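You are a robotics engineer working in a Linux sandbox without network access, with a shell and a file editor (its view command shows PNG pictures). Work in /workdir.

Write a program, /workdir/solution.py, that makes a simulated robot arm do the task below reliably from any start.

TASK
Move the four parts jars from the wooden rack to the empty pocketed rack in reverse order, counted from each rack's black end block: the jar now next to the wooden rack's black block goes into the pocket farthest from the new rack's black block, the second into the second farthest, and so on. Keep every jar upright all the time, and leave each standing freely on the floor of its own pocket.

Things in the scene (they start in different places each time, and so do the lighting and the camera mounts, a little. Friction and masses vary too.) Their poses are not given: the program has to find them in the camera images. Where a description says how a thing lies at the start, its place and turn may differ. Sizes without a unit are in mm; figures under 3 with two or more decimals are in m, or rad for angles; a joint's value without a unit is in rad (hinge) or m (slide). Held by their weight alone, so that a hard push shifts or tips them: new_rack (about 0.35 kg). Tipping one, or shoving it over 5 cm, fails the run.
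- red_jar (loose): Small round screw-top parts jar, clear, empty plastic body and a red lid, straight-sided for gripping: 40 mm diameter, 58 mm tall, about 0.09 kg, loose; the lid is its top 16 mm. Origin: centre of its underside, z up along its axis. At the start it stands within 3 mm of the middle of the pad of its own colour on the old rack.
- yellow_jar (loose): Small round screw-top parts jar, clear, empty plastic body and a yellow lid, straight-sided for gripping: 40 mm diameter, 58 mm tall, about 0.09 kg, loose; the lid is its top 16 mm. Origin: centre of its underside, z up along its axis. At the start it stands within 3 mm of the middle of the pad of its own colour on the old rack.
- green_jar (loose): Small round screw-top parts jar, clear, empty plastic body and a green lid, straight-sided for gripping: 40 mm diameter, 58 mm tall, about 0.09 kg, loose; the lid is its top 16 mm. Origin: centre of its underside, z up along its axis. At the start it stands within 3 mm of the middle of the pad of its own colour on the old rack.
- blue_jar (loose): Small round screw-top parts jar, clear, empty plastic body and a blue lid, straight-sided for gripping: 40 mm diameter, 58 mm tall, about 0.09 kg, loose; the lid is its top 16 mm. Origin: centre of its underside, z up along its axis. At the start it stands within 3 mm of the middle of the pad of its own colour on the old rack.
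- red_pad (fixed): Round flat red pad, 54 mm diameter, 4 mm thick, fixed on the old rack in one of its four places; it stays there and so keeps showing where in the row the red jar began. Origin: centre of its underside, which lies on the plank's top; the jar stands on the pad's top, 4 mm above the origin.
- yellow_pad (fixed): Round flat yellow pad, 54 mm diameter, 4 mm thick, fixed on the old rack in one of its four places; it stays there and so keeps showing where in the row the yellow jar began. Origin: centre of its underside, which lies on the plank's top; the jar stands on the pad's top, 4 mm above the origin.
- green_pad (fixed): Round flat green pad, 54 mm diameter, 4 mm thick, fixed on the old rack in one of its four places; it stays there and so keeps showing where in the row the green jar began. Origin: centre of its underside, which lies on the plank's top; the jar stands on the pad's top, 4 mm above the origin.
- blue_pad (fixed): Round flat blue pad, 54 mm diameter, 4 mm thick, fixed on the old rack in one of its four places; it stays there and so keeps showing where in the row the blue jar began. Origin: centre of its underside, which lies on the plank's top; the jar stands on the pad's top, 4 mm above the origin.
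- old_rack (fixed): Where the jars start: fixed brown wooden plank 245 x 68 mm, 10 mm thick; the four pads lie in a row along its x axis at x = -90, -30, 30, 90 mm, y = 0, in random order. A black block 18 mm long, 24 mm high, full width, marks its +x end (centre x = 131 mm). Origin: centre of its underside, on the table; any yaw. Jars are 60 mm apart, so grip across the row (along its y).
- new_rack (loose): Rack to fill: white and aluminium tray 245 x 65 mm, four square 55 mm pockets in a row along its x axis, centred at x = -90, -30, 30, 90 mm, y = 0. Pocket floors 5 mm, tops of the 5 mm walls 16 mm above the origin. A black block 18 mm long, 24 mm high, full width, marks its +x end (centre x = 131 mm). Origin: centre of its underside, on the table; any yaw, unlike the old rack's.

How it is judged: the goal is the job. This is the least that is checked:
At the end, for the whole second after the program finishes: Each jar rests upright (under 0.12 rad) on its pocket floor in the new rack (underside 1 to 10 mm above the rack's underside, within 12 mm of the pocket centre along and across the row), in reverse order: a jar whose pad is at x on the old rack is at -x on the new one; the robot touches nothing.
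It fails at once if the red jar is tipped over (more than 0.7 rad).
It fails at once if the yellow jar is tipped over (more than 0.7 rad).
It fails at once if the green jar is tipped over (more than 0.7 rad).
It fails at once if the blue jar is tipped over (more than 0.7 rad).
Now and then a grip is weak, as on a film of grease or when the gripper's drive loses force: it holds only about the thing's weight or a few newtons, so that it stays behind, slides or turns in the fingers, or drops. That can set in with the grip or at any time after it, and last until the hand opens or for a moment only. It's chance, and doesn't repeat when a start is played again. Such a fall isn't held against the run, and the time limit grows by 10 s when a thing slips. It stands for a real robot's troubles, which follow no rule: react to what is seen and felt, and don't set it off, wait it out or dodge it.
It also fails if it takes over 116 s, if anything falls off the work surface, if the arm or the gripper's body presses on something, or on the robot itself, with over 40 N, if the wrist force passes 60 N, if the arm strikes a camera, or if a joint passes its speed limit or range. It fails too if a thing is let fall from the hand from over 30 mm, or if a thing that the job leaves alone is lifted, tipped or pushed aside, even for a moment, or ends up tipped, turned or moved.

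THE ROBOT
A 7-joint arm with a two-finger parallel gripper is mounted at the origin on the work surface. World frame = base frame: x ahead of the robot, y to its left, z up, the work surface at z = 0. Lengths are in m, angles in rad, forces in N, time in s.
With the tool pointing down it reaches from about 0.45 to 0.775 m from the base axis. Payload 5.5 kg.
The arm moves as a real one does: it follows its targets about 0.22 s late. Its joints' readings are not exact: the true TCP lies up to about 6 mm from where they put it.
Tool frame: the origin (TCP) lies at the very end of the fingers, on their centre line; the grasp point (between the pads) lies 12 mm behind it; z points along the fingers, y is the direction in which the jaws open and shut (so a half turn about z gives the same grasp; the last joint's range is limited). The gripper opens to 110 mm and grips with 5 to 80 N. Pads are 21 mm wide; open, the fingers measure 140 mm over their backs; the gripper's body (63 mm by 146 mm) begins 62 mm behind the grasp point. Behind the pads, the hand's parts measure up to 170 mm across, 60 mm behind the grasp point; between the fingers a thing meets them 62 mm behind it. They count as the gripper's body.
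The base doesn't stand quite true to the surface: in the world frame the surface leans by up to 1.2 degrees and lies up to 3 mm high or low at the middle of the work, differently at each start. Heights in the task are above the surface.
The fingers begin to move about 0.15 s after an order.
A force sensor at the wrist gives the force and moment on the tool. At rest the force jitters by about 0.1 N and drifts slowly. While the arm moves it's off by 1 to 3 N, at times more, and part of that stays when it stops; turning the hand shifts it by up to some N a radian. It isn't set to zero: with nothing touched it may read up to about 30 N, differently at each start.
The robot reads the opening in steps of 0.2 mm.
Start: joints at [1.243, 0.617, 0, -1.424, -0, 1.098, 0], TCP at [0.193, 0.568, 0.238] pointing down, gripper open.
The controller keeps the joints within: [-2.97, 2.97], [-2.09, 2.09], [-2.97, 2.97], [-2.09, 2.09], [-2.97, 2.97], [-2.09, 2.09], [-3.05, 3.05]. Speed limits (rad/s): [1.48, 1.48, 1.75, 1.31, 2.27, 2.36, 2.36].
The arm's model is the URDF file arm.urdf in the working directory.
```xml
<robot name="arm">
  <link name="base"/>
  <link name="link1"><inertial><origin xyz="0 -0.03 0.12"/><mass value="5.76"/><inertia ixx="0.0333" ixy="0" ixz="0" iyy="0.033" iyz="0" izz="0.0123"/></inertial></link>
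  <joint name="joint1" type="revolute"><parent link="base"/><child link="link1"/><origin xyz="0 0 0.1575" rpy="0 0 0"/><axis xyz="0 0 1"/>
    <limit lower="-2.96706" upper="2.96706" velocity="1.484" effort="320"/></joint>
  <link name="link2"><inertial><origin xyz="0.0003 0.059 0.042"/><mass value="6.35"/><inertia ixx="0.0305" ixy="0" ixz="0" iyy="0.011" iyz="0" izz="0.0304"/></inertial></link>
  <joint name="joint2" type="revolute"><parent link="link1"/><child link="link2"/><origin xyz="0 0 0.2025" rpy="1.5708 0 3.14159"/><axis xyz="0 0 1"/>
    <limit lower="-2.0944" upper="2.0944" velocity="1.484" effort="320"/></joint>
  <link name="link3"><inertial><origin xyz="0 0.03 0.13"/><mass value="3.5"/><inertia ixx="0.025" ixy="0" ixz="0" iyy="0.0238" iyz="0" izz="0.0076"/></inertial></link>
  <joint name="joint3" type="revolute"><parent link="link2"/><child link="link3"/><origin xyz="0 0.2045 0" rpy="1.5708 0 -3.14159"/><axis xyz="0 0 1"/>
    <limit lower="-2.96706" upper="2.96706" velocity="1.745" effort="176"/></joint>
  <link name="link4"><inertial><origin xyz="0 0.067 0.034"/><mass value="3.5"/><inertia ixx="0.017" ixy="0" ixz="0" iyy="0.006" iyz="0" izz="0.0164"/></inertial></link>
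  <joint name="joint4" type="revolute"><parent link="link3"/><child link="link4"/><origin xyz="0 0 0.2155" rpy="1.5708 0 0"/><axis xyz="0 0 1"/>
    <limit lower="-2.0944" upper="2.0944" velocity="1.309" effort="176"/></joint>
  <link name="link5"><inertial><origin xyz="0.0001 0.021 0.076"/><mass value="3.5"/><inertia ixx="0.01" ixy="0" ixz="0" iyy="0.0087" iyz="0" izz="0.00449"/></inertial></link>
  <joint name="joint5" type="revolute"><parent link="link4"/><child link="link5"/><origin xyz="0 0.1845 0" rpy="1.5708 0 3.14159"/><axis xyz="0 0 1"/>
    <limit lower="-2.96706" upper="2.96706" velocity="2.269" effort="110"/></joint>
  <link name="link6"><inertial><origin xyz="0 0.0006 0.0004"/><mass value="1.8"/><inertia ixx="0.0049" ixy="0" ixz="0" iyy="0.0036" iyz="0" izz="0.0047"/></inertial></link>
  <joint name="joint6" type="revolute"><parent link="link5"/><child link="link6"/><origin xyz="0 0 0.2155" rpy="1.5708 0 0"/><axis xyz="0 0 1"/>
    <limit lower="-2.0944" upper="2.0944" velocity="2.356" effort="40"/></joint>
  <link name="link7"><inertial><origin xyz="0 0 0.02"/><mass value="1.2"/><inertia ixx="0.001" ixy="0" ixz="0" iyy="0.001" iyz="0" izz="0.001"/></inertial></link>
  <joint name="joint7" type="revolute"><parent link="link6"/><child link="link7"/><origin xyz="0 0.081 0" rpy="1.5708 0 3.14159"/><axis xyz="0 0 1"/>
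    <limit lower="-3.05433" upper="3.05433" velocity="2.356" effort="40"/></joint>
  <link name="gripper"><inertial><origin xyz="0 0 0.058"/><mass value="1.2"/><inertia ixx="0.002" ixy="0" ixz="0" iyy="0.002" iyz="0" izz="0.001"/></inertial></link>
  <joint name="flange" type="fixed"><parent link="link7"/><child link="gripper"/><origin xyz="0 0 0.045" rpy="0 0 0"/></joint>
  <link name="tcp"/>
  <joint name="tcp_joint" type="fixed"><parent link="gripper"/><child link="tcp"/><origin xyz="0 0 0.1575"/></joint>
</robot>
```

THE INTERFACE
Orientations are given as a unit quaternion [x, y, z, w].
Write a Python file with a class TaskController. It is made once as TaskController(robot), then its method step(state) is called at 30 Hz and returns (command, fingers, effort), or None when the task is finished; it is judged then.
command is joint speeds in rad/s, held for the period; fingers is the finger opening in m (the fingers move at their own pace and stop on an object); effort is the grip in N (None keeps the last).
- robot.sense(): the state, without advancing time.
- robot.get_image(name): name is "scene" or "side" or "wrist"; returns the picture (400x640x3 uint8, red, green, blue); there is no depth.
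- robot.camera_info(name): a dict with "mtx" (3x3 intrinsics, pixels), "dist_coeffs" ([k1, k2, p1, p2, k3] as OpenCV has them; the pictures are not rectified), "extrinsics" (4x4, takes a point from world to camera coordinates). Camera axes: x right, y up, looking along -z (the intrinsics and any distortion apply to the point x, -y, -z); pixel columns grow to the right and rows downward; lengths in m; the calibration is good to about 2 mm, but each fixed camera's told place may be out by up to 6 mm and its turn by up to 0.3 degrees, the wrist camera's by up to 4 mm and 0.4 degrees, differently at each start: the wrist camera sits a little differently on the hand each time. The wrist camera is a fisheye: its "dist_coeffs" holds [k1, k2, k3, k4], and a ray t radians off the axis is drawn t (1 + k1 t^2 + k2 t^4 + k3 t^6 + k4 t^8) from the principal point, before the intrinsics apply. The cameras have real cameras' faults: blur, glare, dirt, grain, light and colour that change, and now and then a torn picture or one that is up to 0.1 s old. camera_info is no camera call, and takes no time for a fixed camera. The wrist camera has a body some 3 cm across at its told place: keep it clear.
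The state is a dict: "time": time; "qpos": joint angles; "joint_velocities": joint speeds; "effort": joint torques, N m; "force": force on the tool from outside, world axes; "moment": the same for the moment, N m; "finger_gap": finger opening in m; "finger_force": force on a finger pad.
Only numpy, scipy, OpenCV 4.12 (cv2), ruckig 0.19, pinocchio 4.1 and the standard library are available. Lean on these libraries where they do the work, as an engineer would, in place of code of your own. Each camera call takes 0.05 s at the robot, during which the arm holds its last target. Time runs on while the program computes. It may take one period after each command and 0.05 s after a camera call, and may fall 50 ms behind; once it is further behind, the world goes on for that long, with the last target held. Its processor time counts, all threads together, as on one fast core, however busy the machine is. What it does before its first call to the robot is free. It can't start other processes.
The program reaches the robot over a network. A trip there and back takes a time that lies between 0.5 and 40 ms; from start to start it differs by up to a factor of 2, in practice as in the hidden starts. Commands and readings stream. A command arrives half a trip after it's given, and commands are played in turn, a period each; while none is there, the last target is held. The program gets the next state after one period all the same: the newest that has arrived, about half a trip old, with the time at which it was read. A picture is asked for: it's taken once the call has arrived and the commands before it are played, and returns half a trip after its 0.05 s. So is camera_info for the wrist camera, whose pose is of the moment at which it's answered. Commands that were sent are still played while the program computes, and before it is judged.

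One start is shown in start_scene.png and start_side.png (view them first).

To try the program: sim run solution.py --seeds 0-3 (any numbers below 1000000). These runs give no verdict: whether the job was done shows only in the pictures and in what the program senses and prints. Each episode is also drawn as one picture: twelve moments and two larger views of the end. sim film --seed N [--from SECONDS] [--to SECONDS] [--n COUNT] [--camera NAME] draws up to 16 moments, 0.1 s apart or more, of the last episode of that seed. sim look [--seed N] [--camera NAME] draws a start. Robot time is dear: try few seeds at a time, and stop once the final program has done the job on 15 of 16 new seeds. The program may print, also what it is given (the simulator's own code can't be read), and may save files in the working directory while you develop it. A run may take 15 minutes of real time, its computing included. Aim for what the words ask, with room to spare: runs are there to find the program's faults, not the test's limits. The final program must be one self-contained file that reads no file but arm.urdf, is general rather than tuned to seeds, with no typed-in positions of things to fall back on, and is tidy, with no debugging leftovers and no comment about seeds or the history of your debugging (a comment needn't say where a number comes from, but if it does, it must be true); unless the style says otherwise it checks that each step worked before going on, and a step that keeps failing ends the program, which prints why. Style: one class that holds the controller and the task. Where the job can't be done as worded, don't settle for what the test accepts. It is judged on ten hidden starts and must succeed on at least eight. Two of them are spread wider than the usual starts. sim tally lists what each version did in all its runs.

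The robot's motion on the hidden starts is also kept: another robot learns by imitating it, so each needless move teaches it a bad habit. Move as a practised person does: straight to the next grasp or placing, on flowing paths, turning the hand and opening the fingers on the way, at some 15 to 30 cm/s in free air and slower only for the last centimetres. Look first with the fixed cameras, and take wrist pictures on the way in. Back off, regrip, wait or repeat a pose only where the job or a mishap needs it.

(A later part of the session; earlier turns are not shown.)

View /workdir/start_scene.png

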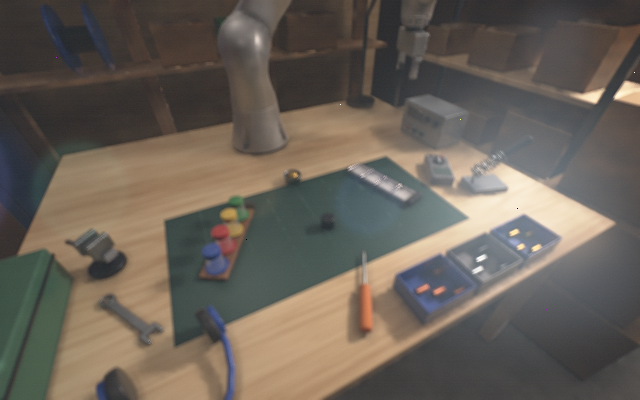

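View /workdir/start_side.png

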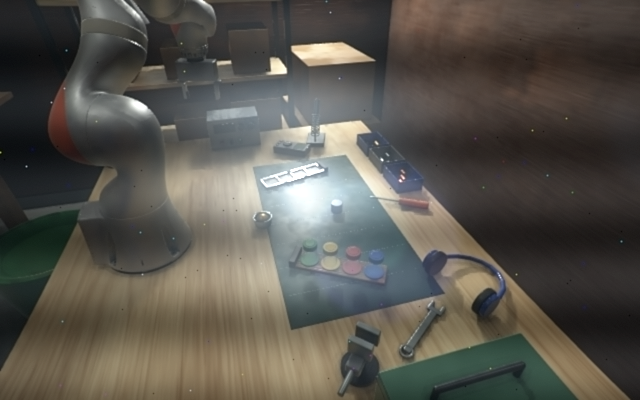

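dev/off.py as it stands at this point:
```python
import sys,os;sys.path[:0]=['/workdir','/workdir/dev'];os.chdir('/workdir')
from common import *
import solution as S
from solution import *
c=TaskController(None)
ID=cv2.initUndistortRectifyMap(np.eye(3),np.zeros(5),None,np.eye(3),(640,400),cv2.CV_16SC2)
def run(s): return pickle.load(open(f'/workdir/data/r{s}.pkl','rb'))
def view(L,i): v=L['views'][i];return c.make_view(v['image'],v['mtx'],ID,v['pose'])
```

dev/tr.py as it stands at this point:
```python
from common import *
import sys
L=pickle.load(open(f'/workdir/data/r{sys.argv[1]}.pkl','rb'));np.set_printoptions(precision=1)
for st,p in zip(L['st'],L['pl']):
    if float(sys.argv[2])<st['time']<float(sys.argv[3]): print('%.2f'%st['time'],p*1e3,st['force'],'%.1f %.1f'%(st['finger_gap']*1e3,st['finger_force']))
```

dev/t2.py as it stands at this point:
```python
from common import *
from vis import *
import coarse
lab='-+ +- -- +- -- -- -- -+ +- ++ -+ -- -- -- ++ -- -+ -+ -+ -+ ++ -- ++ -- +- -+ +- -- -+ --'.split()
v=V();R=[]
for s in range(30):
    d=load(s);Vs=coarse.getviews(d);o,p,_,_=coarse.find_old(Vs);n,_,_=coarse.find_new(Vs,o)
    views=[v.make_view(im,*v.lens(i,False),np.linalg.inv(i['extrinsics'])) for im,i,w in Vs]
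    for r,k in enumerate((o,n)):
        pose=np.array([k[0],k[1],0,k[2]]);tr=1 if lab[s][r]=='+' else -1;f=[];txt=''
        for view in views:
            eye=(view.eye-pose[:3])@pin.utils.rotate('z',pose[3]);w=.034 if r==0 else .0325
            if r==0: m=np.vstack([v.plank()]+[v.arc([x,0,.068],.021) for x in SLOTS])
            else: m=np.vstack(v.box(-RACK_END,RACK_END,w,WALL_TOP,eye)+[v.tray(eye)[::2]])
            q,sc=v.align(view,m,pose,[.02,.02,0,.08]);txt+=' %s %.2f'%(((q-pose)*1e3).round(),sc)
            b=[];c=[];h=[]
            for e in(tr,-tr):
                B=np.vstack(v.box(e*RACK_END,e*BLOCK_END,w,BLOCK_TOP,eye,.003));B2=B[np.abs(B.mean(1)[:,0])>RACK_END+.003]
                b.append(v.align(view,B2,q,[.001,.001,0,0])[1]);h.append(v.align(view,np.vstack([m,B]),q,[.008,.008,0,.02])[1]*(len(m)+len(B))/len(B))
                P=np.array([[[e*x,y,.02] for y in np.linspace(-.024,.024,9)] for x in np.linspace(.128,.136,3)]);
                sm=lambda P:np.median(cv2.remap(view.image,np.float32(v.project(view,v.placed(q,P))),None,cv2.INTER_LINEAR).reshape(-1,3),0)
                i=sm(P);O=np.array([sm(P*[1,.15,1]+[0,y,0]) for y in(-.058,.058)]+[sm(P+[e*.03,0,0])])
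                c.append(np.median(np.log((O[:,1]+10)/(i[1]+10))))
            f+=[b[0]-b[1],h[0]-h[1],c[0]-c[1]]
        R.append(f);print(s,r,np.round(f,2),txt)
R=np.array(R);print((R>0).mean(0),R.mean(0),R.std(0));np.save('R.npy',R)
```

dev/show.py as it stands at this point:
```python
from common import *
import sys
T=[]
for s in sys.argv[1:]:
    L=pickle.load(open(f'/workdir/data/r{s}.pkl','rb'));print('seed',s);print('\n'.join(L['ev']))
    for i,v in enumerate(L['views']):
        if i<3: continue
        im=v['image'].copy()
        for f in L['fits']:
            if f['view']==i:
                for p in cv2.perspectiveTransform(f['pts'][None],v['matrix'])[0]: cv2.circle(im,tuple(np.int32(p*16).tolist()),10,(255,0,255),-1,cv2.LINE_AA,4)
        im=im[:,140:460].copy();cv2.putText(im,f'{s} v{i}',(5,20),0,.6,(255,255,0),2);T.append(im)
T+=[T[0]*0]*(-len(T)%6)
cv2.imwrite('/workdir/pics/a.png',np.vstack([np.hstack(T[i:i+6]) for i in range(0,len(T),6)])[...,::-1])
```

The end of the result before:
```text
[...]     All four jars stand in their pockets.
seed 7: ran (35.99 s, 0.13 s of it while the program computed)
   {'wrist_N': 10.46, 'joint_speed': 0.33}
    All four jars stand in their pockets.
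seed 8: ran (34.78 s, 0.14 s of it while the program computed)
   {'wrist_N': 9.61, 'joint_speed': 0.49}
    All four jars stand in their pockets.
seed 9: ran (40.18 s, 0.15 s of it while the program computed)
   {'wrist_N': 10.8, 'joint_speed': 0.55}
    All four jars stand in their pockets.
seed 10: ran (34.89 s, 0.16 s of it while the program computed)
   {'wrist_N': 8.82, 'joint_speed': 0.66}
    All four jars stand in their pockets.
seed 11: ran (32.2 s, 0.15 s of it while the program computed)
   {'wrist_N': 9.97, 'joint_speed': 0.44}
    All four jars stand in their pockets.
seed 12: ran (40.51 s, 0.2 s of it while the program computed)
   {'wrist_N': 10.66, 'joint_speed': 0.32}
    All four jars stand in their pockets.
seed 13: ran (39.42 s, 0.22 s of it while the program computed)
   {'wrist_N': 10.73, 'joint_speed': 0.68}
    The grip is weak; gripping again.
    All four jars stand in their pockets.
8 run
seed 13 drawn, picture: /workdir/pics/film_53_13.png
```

```bash
cd /workdir; cat > dev/sumr.py <<'E'
from off import *
import re
T=[]
a,b=map(int,sys.argv[1].split('-'))
for s in range(a,b+1):
    L=run(s);ev=L['ev'];g=lambda k,i=-1:[e.split()[i] for e in ev if k in e]
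    print(s,'views',len(L['views']),'survey',g('survey',2),g('survey',3),'blk',' '.join(g('see_block')),'| minfit rack',min(g('see_rack')),'lid',min(g('see_lid')),'hand',min(g('leaning'),default=''),'| touch',' '.join(g('touch')),'| lean',set(g('inhand',-4)),'pitch',[re.search(r'(\S+) *\]',e)[1] for e in ev if 'picked' in e])
    row=[]
    for k,(pose,blk) in enumerate(L['racks']):
        p=pose+[0,0,0,np.pi*(blk<0)];X,Y=np.meshgrid(np.arange(-.19,.19,.0016),np.arange(.1,-.1,-.0016))
        for im,info in zip(L['end'],L['info']):
            uv=proj(info,c.placed(p,np.dstack([X,Y,X*0+.012]))).astype(np.float32);row.append(cv2.remap(im,uv,None,cv2.INTER_CUBIC))
    row.append(cv2.resize(np.rot90(L['end'][2][:,195:405]).copy(),row[0].shape[1::-1]))
    r=np.hstack(row);cv2.putText(r,str(s),(3,15),0,.55,(255,255,0),2);T.append(r)
cv2.imwrite('pics/e.png',np.vstack(T)[...,::-1])
E
python dev/sumr.py 2-13; python dev/show.py 13 | grep -v see_
```

View /workdir/pics/e.png

```text
2 views 17 survey ['-0.58'] ['-0.38'] blk 0.27 0.32 0.09 0.07 | minfit rack 0.54 lid 0.38 hand 0.38 | touch -1.1 -3.1 -6.7 -3.3 | lean {'0.00', '-0.00'} pitch ['0.', '-0.', '-0.', '0.']
3 views 17 survey ['0.57'] ['-0.47'] blk 0.36 0.37 0.02 0.06 | minfit rack 0.54 lid 0.37 hand 0.41 | touch -1.9 -2.2 -0.4 -0.5 | lean {'-0.00'} pitch ['0.', '0.', '-0.', '-0.']
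4 views 19 survey ['-0.48'] ['-0.40'] blk 0.31 0.52 0.15 0.23 | minfit rack 0.41 lid 0.33 hand 0.41 | touch -8.0 -5.6 0.3 -1.1 | lean {'0.00', '-0.00'} pitch ['0.', '0.', '0.', '0.']
5 views 21 survey ['-0.86'] ['-0.20'] blk 0.56 0.60 0.06 0.06 | minfit rack 0.59 lid 0.38 hand 0.43 | touch 0.2 -0.4 -0.6 -0.5 | lean {'0.00', '-0.00'} pitch ['0.', '-0.', '-0.', '-0.', '-0.']
6 views 17 survey ['-0.46'] ['-0.46'] blk 0.01 0.08 0.47 0.52 | minfit rack 0.51 lid 0.34 hand 0.44 | touch -2.8 -1.1 -1.6 -1.8 | lean {'0.00', '-0.00'} pitch ['0.', '-0.', '-0.', '0.']
7 views 18 survey ['-0.33'] ['0.41'] blk 0.11 0.12 0.68 0.68 | minfit rack 0.49 lid 0.36 hand 0.41 | touch -2.8 -2.1 -0.3 -0.6 | lean {'0.00', '-0.00'} pitch ['0.', '-0.', '-0.', '-0.']
8 views 19 survey ['0.13'] ['-0.51'] blk 0.14 0.14 0.33 0.43 | minfit rack 0.49 lid 0.34 hand 0.40 | touch -3.5 -2.5 -2.1 -5.2 | lean {'0.00', '-0.00'} pitch ['0.', '0.', '0.', '0.']
9 views 18 survey ['0.30'] ['0.56'] blk 0.34 0.42 0.04 0.04 0.05 | minfit rack 0.48 lid 0.35 hand 0.39 | touch -1.3 -3.4 -5.3 -3.5 | lean {'0.00', '-0.00'} pitch ['0.', '-0.', '-0.', '-0.']
10 views 18 survey ['-0.34'] ['0.01'] blk 0.39 0.47 0.25 | minfit rack 0.57 lid 0.37 hand 0.47 | touch 0.7 -1.3 -1.8 1.1 | lean {'0.00', '-0.00'} pitch ['0.', '0.', '0.', '-0.']
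11 views 17 survey ['-0.36'] ['-0.38'] blk 0.37 0.45 0.08 0.01 | minfit rack 0.59 lid 0.36 hand 0.42 | touch -3.0 -3.0 -2.4 -1.1 | lean {'0.00', '-0.00'} pitch ['0.', '-0.', '0.', '0.']
12 views 17 survey ['-0.88'] ['-0.41'] blk 0.65 0.67 0.03 0.03 | minfit rack 0.51 lid 0.37 hand 0.44 | touch -2.9 -3.0 0.8 -1.0 | lean {'0.00', '-0.00'} pitch ['0.', '-0.', '-0.', '0.']
13 views 17 survey ['-0.72'] ['0.04'] blk -0.01 0.09 0.08 | minfit rack 0.57 lid 0.38 hand 0.43 | touch -2.6 -2.1 -8.2 -3.8 | lean {'0.00', '-0.00'} pitch ['0.', '0.', '0.', '0.']
seed 13
0.00 v0 calibrate_wrist_camera 168 [ 1.2 -3.3 -2.3  0. ] [ 1.2 -3.3 -2.3  0. ] 0.60
0.00 survey -0.72 0.04 ['blue', 'green', 'yellow', 'red']
0.00 pick red
6.18 picked True [-77.5   0. ] 0.0397 14.9
7.78 v5 leaning [745.3 181.6  91.8] [-2.6  0.6  5.6] 0.43
7.78 inhand [ 2.6  0.4 42.4] -0.00 inf -3.75 -1.17
9.47 v6 leaning [576.8 186.4  54.1] [-2.4  0.8  5.9] 0.46
9.47 inhand [ 2.4  0.8 42.1] 0.00 1.8 -3.75 -1.17
10.67 touch True -2.6
10.90 pick yellow
14.90 picked True [-72.   0.] 0.0397 14.9
16.93 v9 leaning [632.2 182.6  70.3] [-2.2  0.5  4.9] 0.48
16.93 inhand [ 2.2  0.5 43.1] -0.00 0.9 -3.75 -1.17
18.07 touch True -2.1
18.30 pick green
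22.53 picked True [-66.9   0. ] 0.0397 14.9
24.80 v12 leaning [691.4 183.   73. ] [-3.5  0.5  3.2] 0.44
24.80 inhand [ 3.5  0.5 44.8] -0.00 0.9 -3.75 -1.17
26.40 touch True -8.2
26.63 pick blue
32.97 picked True [-62.5   0. ] 0.0397 14.9
35.50 v15 leaning [751.8 184.2  70. ] [-2.8  0.6  4.2] 0.44
35.50 inhand [ 2.8  0.6 43.8] -0.00 1.0 -3.75 -1.17
36.77 touch True -3.8
```

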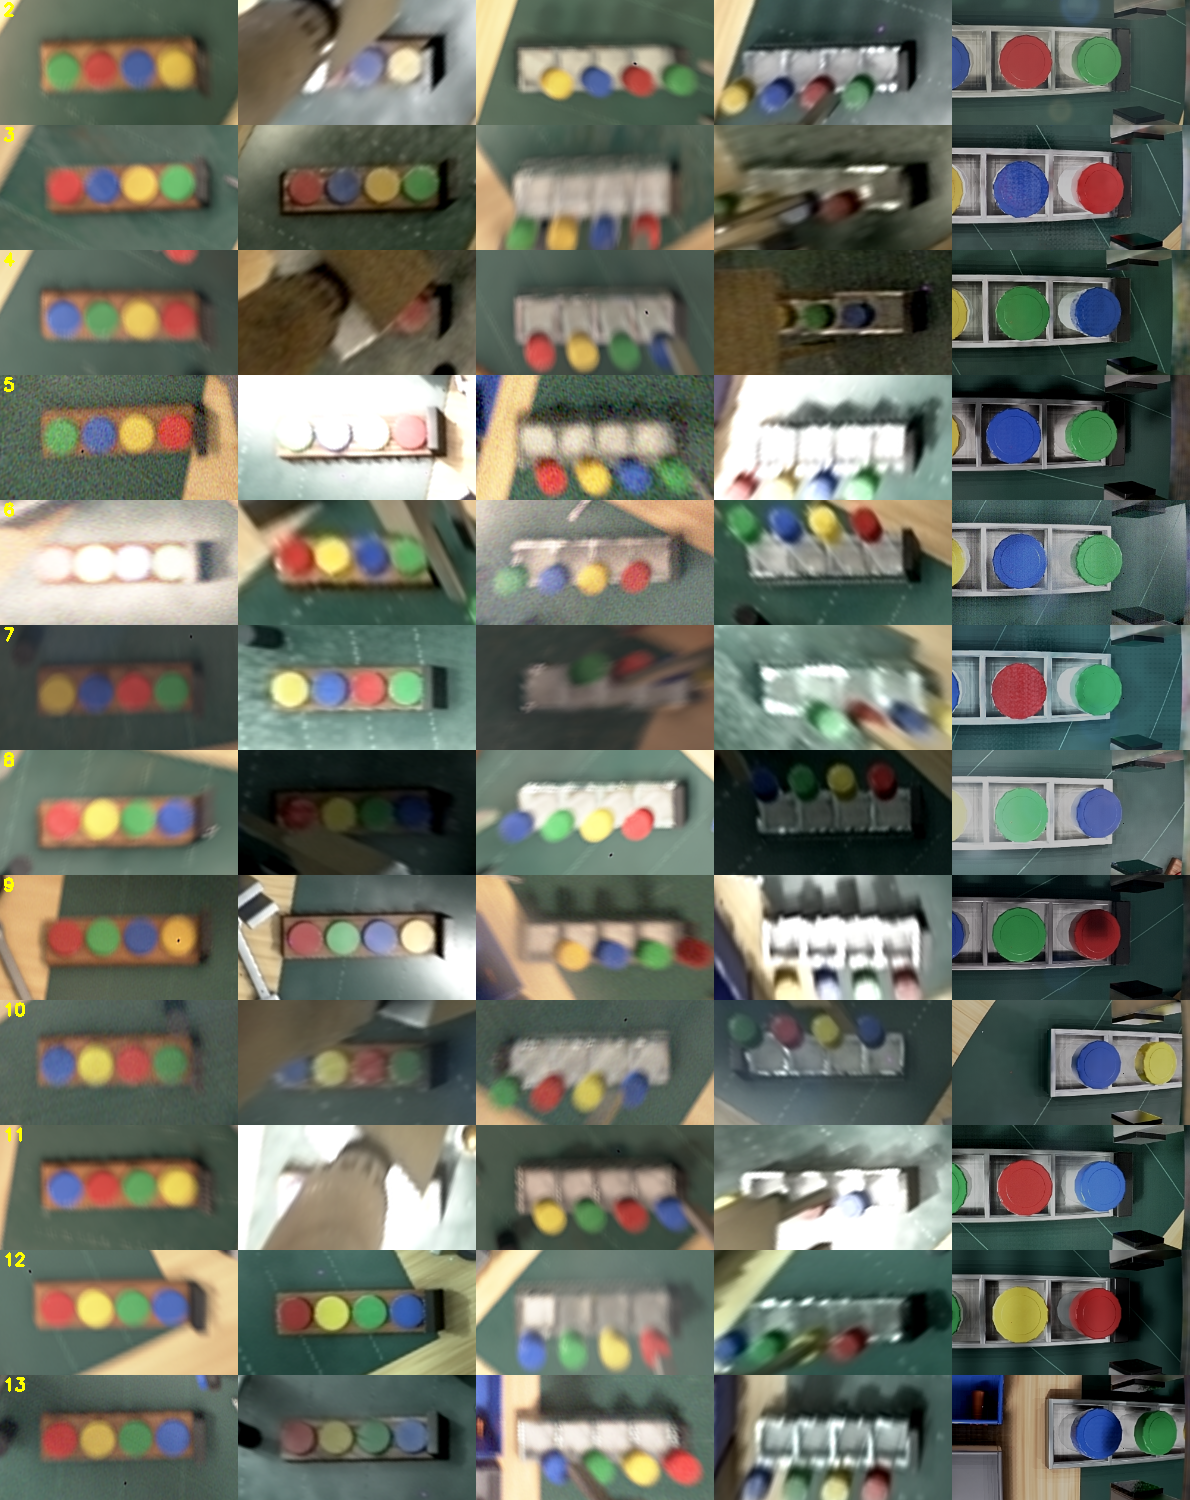

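```bash
cd /workdir; python dev/tr.py 13 25.6 26.6 | cut -c1-100; cat > dev/blk.py <<'E'
from off import *
import glob
lab='-+ +- -- +- -- -- -- -+ +- ++ -+ -- -- -- ++ -- -+ -+ -+ -+ ++ -- ++ -- +- -+ +- -- -+ --'.split()
def samples(seeds,first=False):
  for s in seeds:
    L=run(s)
    for f in L['fits']:
        if f['who']=='see_rack' and f['span'][2]>0:
            k=int(np.argmin([np.linalg.norm(f['pose'][:2]-p[:2]) for p,_ in L['racks']]));v=None
            for e in(-1,1):
                eye=c.local(f['pose'],L['views'][f['view']]['pose'][:3,3])
                if e*eye[0]>.09 or (k==0 and f['view']<=4 and abs(eye[0])<.03 and e*c.local(f['pose'],L['views'][f['view']]['pose'][:3,3]-.2*L['views'][f['view']]['pose'][:3,2])[0]>0):
                    tr=(1 if lab[s][k]=='+' else -1) if s<30 else np.sign(L['racks'][k][1])
                    v=view(L,f['view'])
                    if c.project(v,c.placed(f['pose'],[e*.15,0,.024]))[1]>3: yield s,k,f['view'],v,f['pose'],e,e==tr
if __name__=='__main__':
  T={0:[],1:[]}
  for s,k,i,v,p,e,y in samples(range(14)):
    X,Y=np.meshgrid(np.arange(.16,.105,-.0006),np.arange(-.048,.048,.0006),indexing='ij')
    im=c.sample(v,c.placed(p,np.dstack([e*X,Y,X*0+.024]))).astype(np.uint8);cv2.putText(im,f'{s} {i}',(2,10),0,.4,(255,255,0));T[y].append(im)
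  A=[]
  for y in(0,1): A+=T[y]+[T[y][0]*0]*(-len(T[y])%10)
  cv2.imwrite('pics/a.png',np.vstack([np.hstack(A[i:i+10]) for i in range(0,len(A),10)])[...,::-1])
E
python dev/blk.py
```

View /workdir/pics/a.png

```text
25.63 [697.7 185.1  48.5 697.7 185.1  52.8   0. ] [-0.6 18.2  5.5] 39.9 5.0
25.67 [697.7 185.1  48.  697.7 185.1  52.2   0. ] [-0.7 18.4  5.4] 39.9 5.0
25.70 [697.7 185.1  47.5 697.7 185.1  51.7   0. ] [-0.6 18.6  5.4] 39.9 5.0
25.73 [697.7 185.1  47.  697.7 185.1  51.1   0. ] [-0.5 18.6  5.6] 39.9 5.0
25.77 [697.7 185.1  46.5 697.7 185.1  50.6   0. ] [-0.8 18.5  5.9] 39.9 5.0
25.80 [697.7 185.1  46.  697.7 185.1  50.1   0. ] [-0.9 18.4  5.8] 39.9 5.0
25.83 [697.7 185.1  45.5 697.8 185.1  49.6   0. ] [-0.9 18.7  5.9] 39.9 5.0
25.87 [697.7 185.1  45.  697.8 185.1  49.    0. ] [-0.7 18.8  5.9] 39.9 5.0
25.90 [697.7 185.1  44.5 697.8 185.1  48.5   0. ] [-1.  18.8  5.6] 39.9 5.0
25.93 [697.7 185.1  44.  697.8 185.1  48.    0. ] [-0.8 18.8  5.6] 39.9 5.0
25.97 [697.7 185.1  43.5 697.8 185.1  47.5   0. ] [-0.8 19.   5.7] 39.9 5.0
26.00 [697.7 185.1  43.  697.8 185.1  47.    0. ] [-0.9 19.   5.5] 39.9 5.0
26.03 [697.7 185.1  42.5 697.8 185.1  46.5   0. ] [-0.9 18.9  5.2] 39.9 5.0
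26.07 [697.7 185.1  42.  697.8 185.1  46.    0. ] [-1.  18.7  5.5] 39.9 5.0
26.10 [697.7 185.1  41.5 697.8 185.1  45.5   0. ] [-1.1 18.9  5.3] 39.9 5.0
26.13 [697.7 185.1  41.  697.8 185.1  45.    0. ] [-1.  18.9  5.1] 39.9 5.0
26.17 [697.7 185.1  40.5 697.8 185.1  44.5   0. ] [-0.6 19.1  5.3] 39.9 5.0
26.20 [697.7 185.1  40.  697.8 185.1  44.    0. ] [-0.9 18.9  5.6] 39.9 5.0
26.23 [697.7 185.1  39.6 697.8 185.1  43.5   0. ] [-0.6 19.   5.2] 39.9 5.0
26.27 [697.7 185.1  39.3 697.8 185.1  43.    0. ] [-0.7 18.9  5.5] 39.9 5.0
26.30 [697.7 185.1  39.3 697.8 185.1  42.5   0. ] [-0.8 18.8  5.8] 39.9 5.0
26.33 [697.7 185.1  39.3 697.8 185.1  42.    0. ] [-0.8 19.   5.8] 39.9 5.0
26.37 [697.7 185.1  39.3 697.8 185.1  41.5   0. ] [-0.9 18.9  5.5] 39.9 5.0
26.40 [697.7 185.1  39.3 697.8 185.1  41.1  58. ] [-1.1 19.2  5.5] 39.9 5.0
26.43 [697.7 185.1  39.6 697.7 185.1  40.7  58. ] [-1.1 19.1  5.5] 39.9 5.0
26.47 [697.7 185.1  40.2 697.7 185.1  40.3  58. ] [-0.9 19.1  5.5] 39.9 5.0
26.50 [697.7 185.1  40.8 697.7 185.1  40.1  58. ] [-0.6 19.2  5.6] 39.9 5.0
26.53 [697.7 185.1  41.  697.7 185.1  39.9  58. ] [-0.6 19.2  5.5] 39.9 5.0
26.57 [697.7 185.1  41.1 697.7 185.1  39.8  58. ] [-0.8 19.2  5.4] 39.9 5.0
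```

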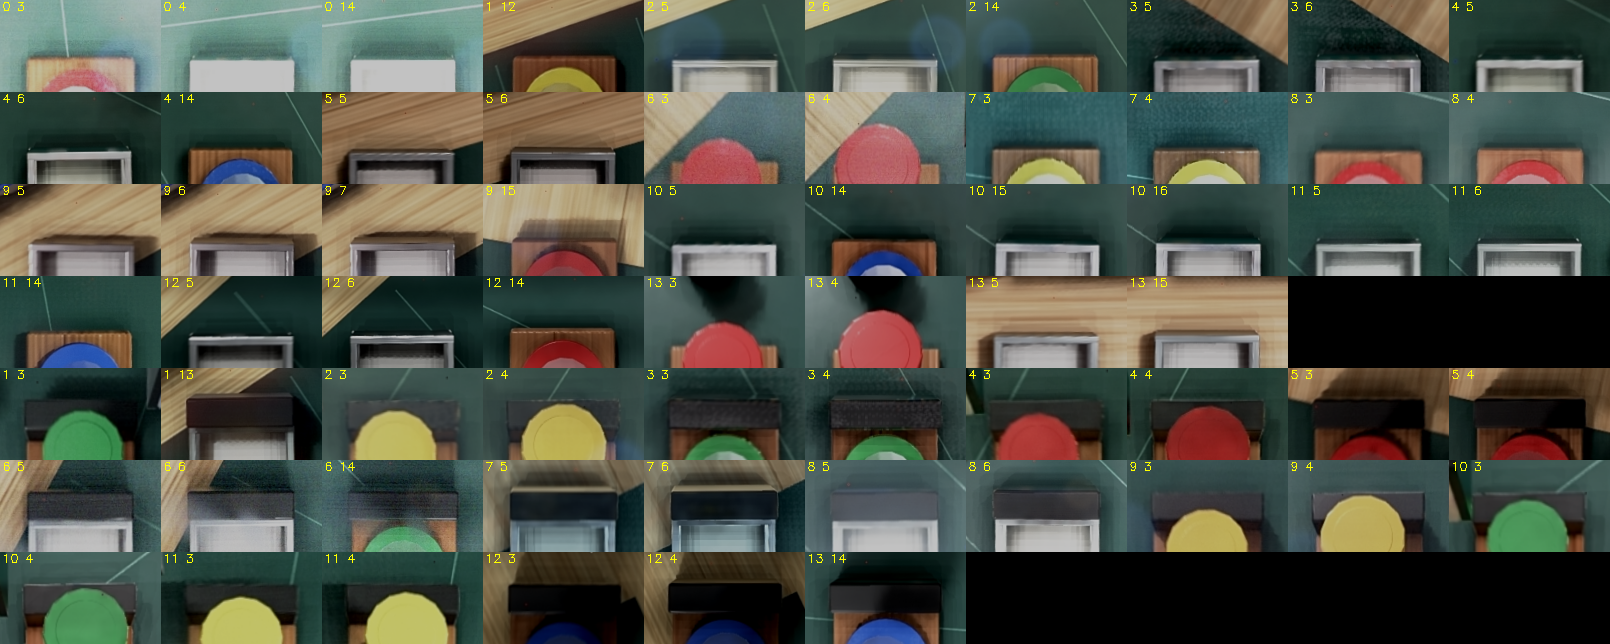

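```bash
cd /workdir; python - <<'E'
import sys;sys.path.insert(0,'dev')
from off import *
np.set_printoptions(precision=1,linewidth=250)
for s in(13,4,2,9):
    L=run(s);t=np.array([x['time'] for x in L['st']]);fz=np.array([x['force'][2] for x in L['st']]);z=np.array(L['pl'])[:,5]
    for n,e in enumerate(L['ev']):
        if 'touch' in e and float(e.split()[-1])<-5:
            i=np.searchsorted(t,float(e.split()[0]));print(s,*L['ev'][n-3:n+2],sep='\n');print(fz[i-36:i+16:2]-fz[i+12]);print(z[i-36:i+16:2]*1e3)
E
cat > dev/blk2.py <<'E'
from blk import *
R={0:[],1:[]}
for s,k,i,v,p,e,y in samples(range(14)):
    h=[PLANK_HALF,TRAY_HALF][k]
    def chroma(x0,x1,y0,y1):
        X,Y=np.meshgrid(np.linspace(x0,x1,8),np.linspace(y0,y1,8));m=np.median(c.sample(v,c.placed(p,np.dstack([e*X,Y,X*0+.024]))),(0,1));m=c.sample(v,c.placed(p,np.dstack([e*X,Y,X*0+.024]))).mean((0,1));return (m-m.mean())/(m.mean()+5)
    r=[];r2=[]
    for sg in(-1,1):
        ins=chroma(.131,.138,sg*(h-.012),sg*(h-.002))
        for o in(chroma(.131,.138,sg*(h+.003),sg*(h+.009)),chroma(.144,.15,sg*(h-.012),sg*(h-.002))): r.append(np.linalg.norm(ins-o));r2.append(np.linalg.norm(ins-o)/(np.linalg.norm(o)+.03))
    R[y].append((round(np.median(r2),2),round(np.median(r),2),s,i))
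for y in(0,1): print(y,' '.join('%.2f/%.2f(%d,%d)'%x for x in sorted(R[y])))
E
python dev/blk2.py
```

```text
13
24.80 v12 leaning [691.4 183.   73. ] [-3.5  0.5  3.2] 0.44
24.80 v12 see_rack 165 [664.3 185.5  -0.6   1.5] [-0.1  0.8 -0.5  0. ] 0.62
24.80 inhand [ 3.5  0.5 44.8] -0.00 0.9 -3.75 -1.17
26.40 touch True -8.2
26.63 v13 see_lid [695.7 185.3   2.6] [ 1.5 -0.2 -1.8] 0.38
[ 0.5 -0.2 -1.1 -1.3 -1.2 -1.  -0.2  0.5  0.8  0.9  1.1  0.7  0.7  0.7  0.2  0.7  0.7  0.9  0.7  0.7  0.7 -0.   0.4  0.4  0.  -0.6]
[79.4 73.4 67.2 61.7 57.6 55.1 53.5 52.2 51.1 50.1 49.  48.  47.  46.  45.  44.  43.  42.  41.1 40.3 39.9 39.8 40.5 40.7 41.  41.8]
4
6.97 v6 see_rack 92 [ 561.5 -157.3    2.  1101.6] [ 0.7  1.   0.9 13.9] 0.58
6.97 v6 see_block 49 [ 560.4 -158.3    2.  1101.6] [-1.1 -1.1  0.   0. ] 0.23
6.97 inhand [ 1.2  0.3 42.5] 0.00 1.9 -3.43 -1.02
8.49 touch True -8.0
8.69 v7 see_lid [602.6 -77.2   5.3] [ 0.5 -0.2 -1.7] 0.43
[ 1.4  1.3  0.8  0.5 -0.3 -0.9 -0.5 -0.7 -0.4  0.8  1.   1.3  0.8  1.   1.1  1.2  1.1  1.   1.   0.8  0.7  0.3  0.5  0.5  0.  -0.8]
[95.6 91.8 85.7 78.1 70.3 63.7 58.8 55.5 53.2 51.4 50.  48.8 47.6 46.6 45.5 44.5 43.5 42.5 41.5 40.8 40.3 40.2 40.9 41.2 41.8 43.5]
4
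13.26 v9 leaning [ 574.2 -129.8   77.8] [-1.3 -1.7  4.8] 0.43
13.26 v9 see_rack 165 [ 559.8 -156.7    2.  1083.4] [ -1.7   0.6   0.  -18.2] 0.61
13.26 inhand [ 2.1  0.4 43.2] -0.00 1.2 -3.43 -1.02
14.68 touch True -5.6
14.88 v10 see_lid [ 574.3 -131.     5.3] [ 0.4 -0.8 -1.7] 0.35
[-0.4 -0.2 -0.3  0.2 -0.4 -1.1 -1.4 -1.   0.1  0.2  1.3  1.1  0.9  1.2  1.3  1.6  1.5  1.6  6.6 11.6 11.5 -0.   0.6  0.6  0.  -0.4]
[95.4 89.5 83.8 77.7 71.2 65.1 60.3 57.1 55.2 53.9 52.7 51.7 50.7 49.7 48.6 47.6 46.6 45.6 44.6 43.9 43.  42.2 42.7 43.4 44.2 45.7]
2
21.20 v12 leaning [ 569.4 -189.    75.7] [-2.  -0.1  5.2] 0.45
21.20 v12 see_rack 175 [ 598.8 -181.4   -4.1  325.5] [ 0.  -0.4 -1.7 -6.7] 0.58
21.20 inhand [ 1.9  0.6 42.8] -0.00 1.7 -1.60 -2.83
22.57 touch True -6.7
22.77 v13 see_lid [ 570.9 -191.7    0.1] [ 0.6 -0.7 -0.7] 0.41
[-1.2 -0.5 -0.4 -0.1  0.3 -0.2 -1.7 -0.9 -0.8  1.4  1.3  1.6  1.5  1.3  1.4  1.5  1.   1.  11.1 10.5  1.8  0.8  0.9  0.9  0.  -0. ]
[95.8 89.3 83.  76.5 69.5 62.6 56.6 52.2 49.2 47.  45.3 44.  42.7 41.6 40.6 39.5 38.5 37.5 36.6 35.8 35.3 35.7 36.2 36.6 37.3 39.4]
9
26.66 v13 leaning [645.5 224.5  74.4] [-2.5  2.2  3.9] 0.41
26.66 v13 see_rack 163 [ 672.8  208.4   -3.1 2609.2] [-0.3 -0.8  0.8 -1.6] 0.58
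26.66 inhand [ 3.2  0.6 44.1] -0.00 1.2 2.66 5.02
27.92 touch True -5.3
28.12 v14 see_lid [647.5 223.1  -1.9] [ 0.6 -0.5 -3.8] 0.40
[-3.4 -1.7 -0.5 -0.5 -0.8 -1.1 -1.8 -2.1 -1.8 -1.5 -1.4 -0.9 -1.1 -0.9 -1.1 -1.  -1.1 -0.2 11.  10.4  1.   0.1  0.   0.3  0.  -0.8]
[106.6  98.5  91.6  85.   78.6  71.9  65.1  59.2  54.8  51.8  49.6  48.   46.6  45.4  44.3  43.2  42.2  41.2  40.4  39.6  38.7  38.4  39.   39.8  40.9  43.1]
0 0.03/0.01(5,6) 0.03/0.01(7,4) 0.03/0.01(8,3) 0.03/0.01(13,3) 0.04/0.01(5,5) 0.04/0.02(11,5) 0.05/0.02(13,5) 0.06/0.03(7,3) 0.07/0.01(13,4) 0.09/0.03(4,14) 0.09/0.03(13,15) 0.11/0.02(6,4) 0.11/0.03(8,4) 0.11/0.05(11,6) 0.12/0.04(9,5) 0.12/0.05(4,5) 0.12/0.05(11,14) 0.15/0.06(4,6) 0.16/0.03(6,3) 0.16/0.05(2,14) 0.16/0.06(12,14) 0.17/0.05(2,5) 0.18/0.05(9,6) 0.18/0.05(9,7) 0.18/0.05(9,15) 0.18/0.05(10,5) 0.18/0.05(10,14) 0.18/0.06(2,6) 0.21/0.10(1,12) 0.22/0.05(0,14) 0.24/0.07(10,15) 0.27/0.06(0,4) 0.29/0.09(10,16) 0.35/0.06(0,3) 0.54/0.20(3,5) 0.67/0.25(3,6) 1.11/0.34(12,5) 1.21/0.37(12,6)
1 0.54/0.12(8,5) 0.60/0.15(2,4) 0.62/0.28(1,3) 0.63/0.22(6,14) 0.65/0.15(2,3) 0.69/0.23(1,13) 0.82/0.37(11,3) 0.84/0.25(9,3) 0.84/0.39(11,4) 0.87/0.23(9,4) 0.87/0.32(4,3) 0.88/0.22(8,6) 0.90/0.31(4,4) 0.90/0.38(13,14) 0.92/0.29(6,5) 0.93/0.26(10,3) 0.93/0.33(3,4) 0.93/0.41(12,3) 0.94/0.28(6,6) 0.94/0.35(3,3) 0.94/0.46(5,4) 0.94/0.49(5,3) 0.95/0.25(10,4) 1.02/0.43(12,4) 2.20/0.43(7,5) 2.58/0.57(7,6)
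```

```bash
cd /workdir; cat > dev/t5.py <<'E'
from blk import *
class Rb:
    def __init__(s,d): s.d=d;s.i=0
    def get_image(s,n): s.i+=1;return s.d[n][s.i%2]
    def camera_info(s,n): return s.d[n+'_info']
F=[]
def tri(rack,views):
    k=int(rack is c.new);tr=1 if lab[seed][k]=='+' else -1;f=[]
    for v in views:
        eye=c.local(rack.pose,v.eye)
        extra=[c.arc([x,0,.068],.021) for x in SLOTS] if k==0 else [c.box_outline(-RACK_END,RACK_END,rack.half,WALL_TOP,eye)]
        m=np.vstack([rack.outline(eye),*extra]);p,_=c.align(v,m,rack.pose,[.016,.016,0,.07]);g=[]
        for e in(tr,-tr):
            B=c.box_outline(e*RACK_END,e*BLOCK_END,rack.half,BLOCK_TOP,eye);b=B[np.abs(B.mean(1)[:,0])>RACK_END+.003]
            q,h=c.align(v,np.vstack([m,B]),p,[.012,.012,0,.02])
            def col(P,x0,x1,y0,y1,z):
                X,Y=np.meshgrid(np.linspace(x0,x1,8),np.linspace(y0,y1,8));return c.sample(v,c.placed(P,np.dstack([e*X,Y,X*0+z]))).mean((0,1))
            ch=lambda m:(m-m.mean())/(m.mean()+5)
            r=[];d=[]
            for sg in(-1,1):
                i=col(p,.129,.137,sg*.004,sg*.026,.02)
                for o in(col(p,.129,.14,sg*.05,sg*.06,.012),col(p,.16,.17,sg*.004,sg*.026,.012)): r.append(np.linalg.norm(ch(i)-ch(o))/(np.linalg.norm(ch(o))+.03));d.append(np.log((o[1]+10)/(i[1]+10)))
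            g.append([c.align(v,b,p,[.001,.001,0,0])[1],h*(len(m)+len(B))/len(B),min(np.median(r),1),np.clip(np.median(d),-.3,.5)])
        f+=list(np.subtract(*g))
    F.append(f)
c.triangulate=tri
for seed in range(30): c.robot=Rb(load(seed));c.survey()
F=np.array(F);print((F>0).mean(0),F.mean(0)/F.std(0))
from scipy.optimize import minimize
for use in([0,4],[0,2,4,6],[0,2,3,4,6],[0,3,4],[1,2,5,6],range(8)):
    X=F[:,list(use)];w=minimize(lambda w:np.log1p(np.exp(-X@w)).sum()+.02*w@w,np.ones(X.shape[1])).x;print(use,w,np.sort(X@w)[:6],np.argsort(X@w)[:6]/2)
E
OMP_NUM_THREADS=1 python dev/t5.py
```

```text
[0.9333 0.85   0.8333 0.8167 0.9    0.9167 0.6833 0.6   ] [1.2635 0.9494 1.0093 0.782  1.5371 1.4071 0.4394 0.4315]
[0, 4] [6.7104 8.3297] [-0.7704 -0.7231 -0.5958 -0.0754 -0.0736  0.3524] [ 0.5  1.  13.5 10.5 22.5 25.5]
[0, 2, 4, 6] [5.7809 3.5965 7.5305 0.8356] [-0.6815  0.018   0.22    0.8637  0.9271  0.9916] [22.5  8.  13.5  7.5 29.5  1. ]
[0, 2, 3, 4, 6] [3.1879 4.1818 2.4844 8.2033 0.8023] [-0.2119 -0.1583  0.1645  1.0628  1.1444  1.7194] [22.5  8.   1.  29.5 13.5 15. ]
[0, 3, 4] [5.3946 1.6503 8.828 ] [-1.4825 -0.6062 -0.0182  0.1073  0.3378  0.4164] [ 1.   0.5 13.5 10.5 22.5 25.5]
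[1, 2, 5, 6] [6.2501 3.528  8.5622 0.7135] [-0.9483 -0.7442  0.187   0.4674  0.5117  0.7139] [22.5  8.   7.5  0.  13.5 14. ]
range(0, 8) [2.9148 2.4017 4.9763 1.825  5.7932 3.0032 0.597  4.0916] [0.1072 1.091  1.4738 1.5101 1.5524 2.3336] [22.5  1.  29.5 25.   8.  11. ]
```

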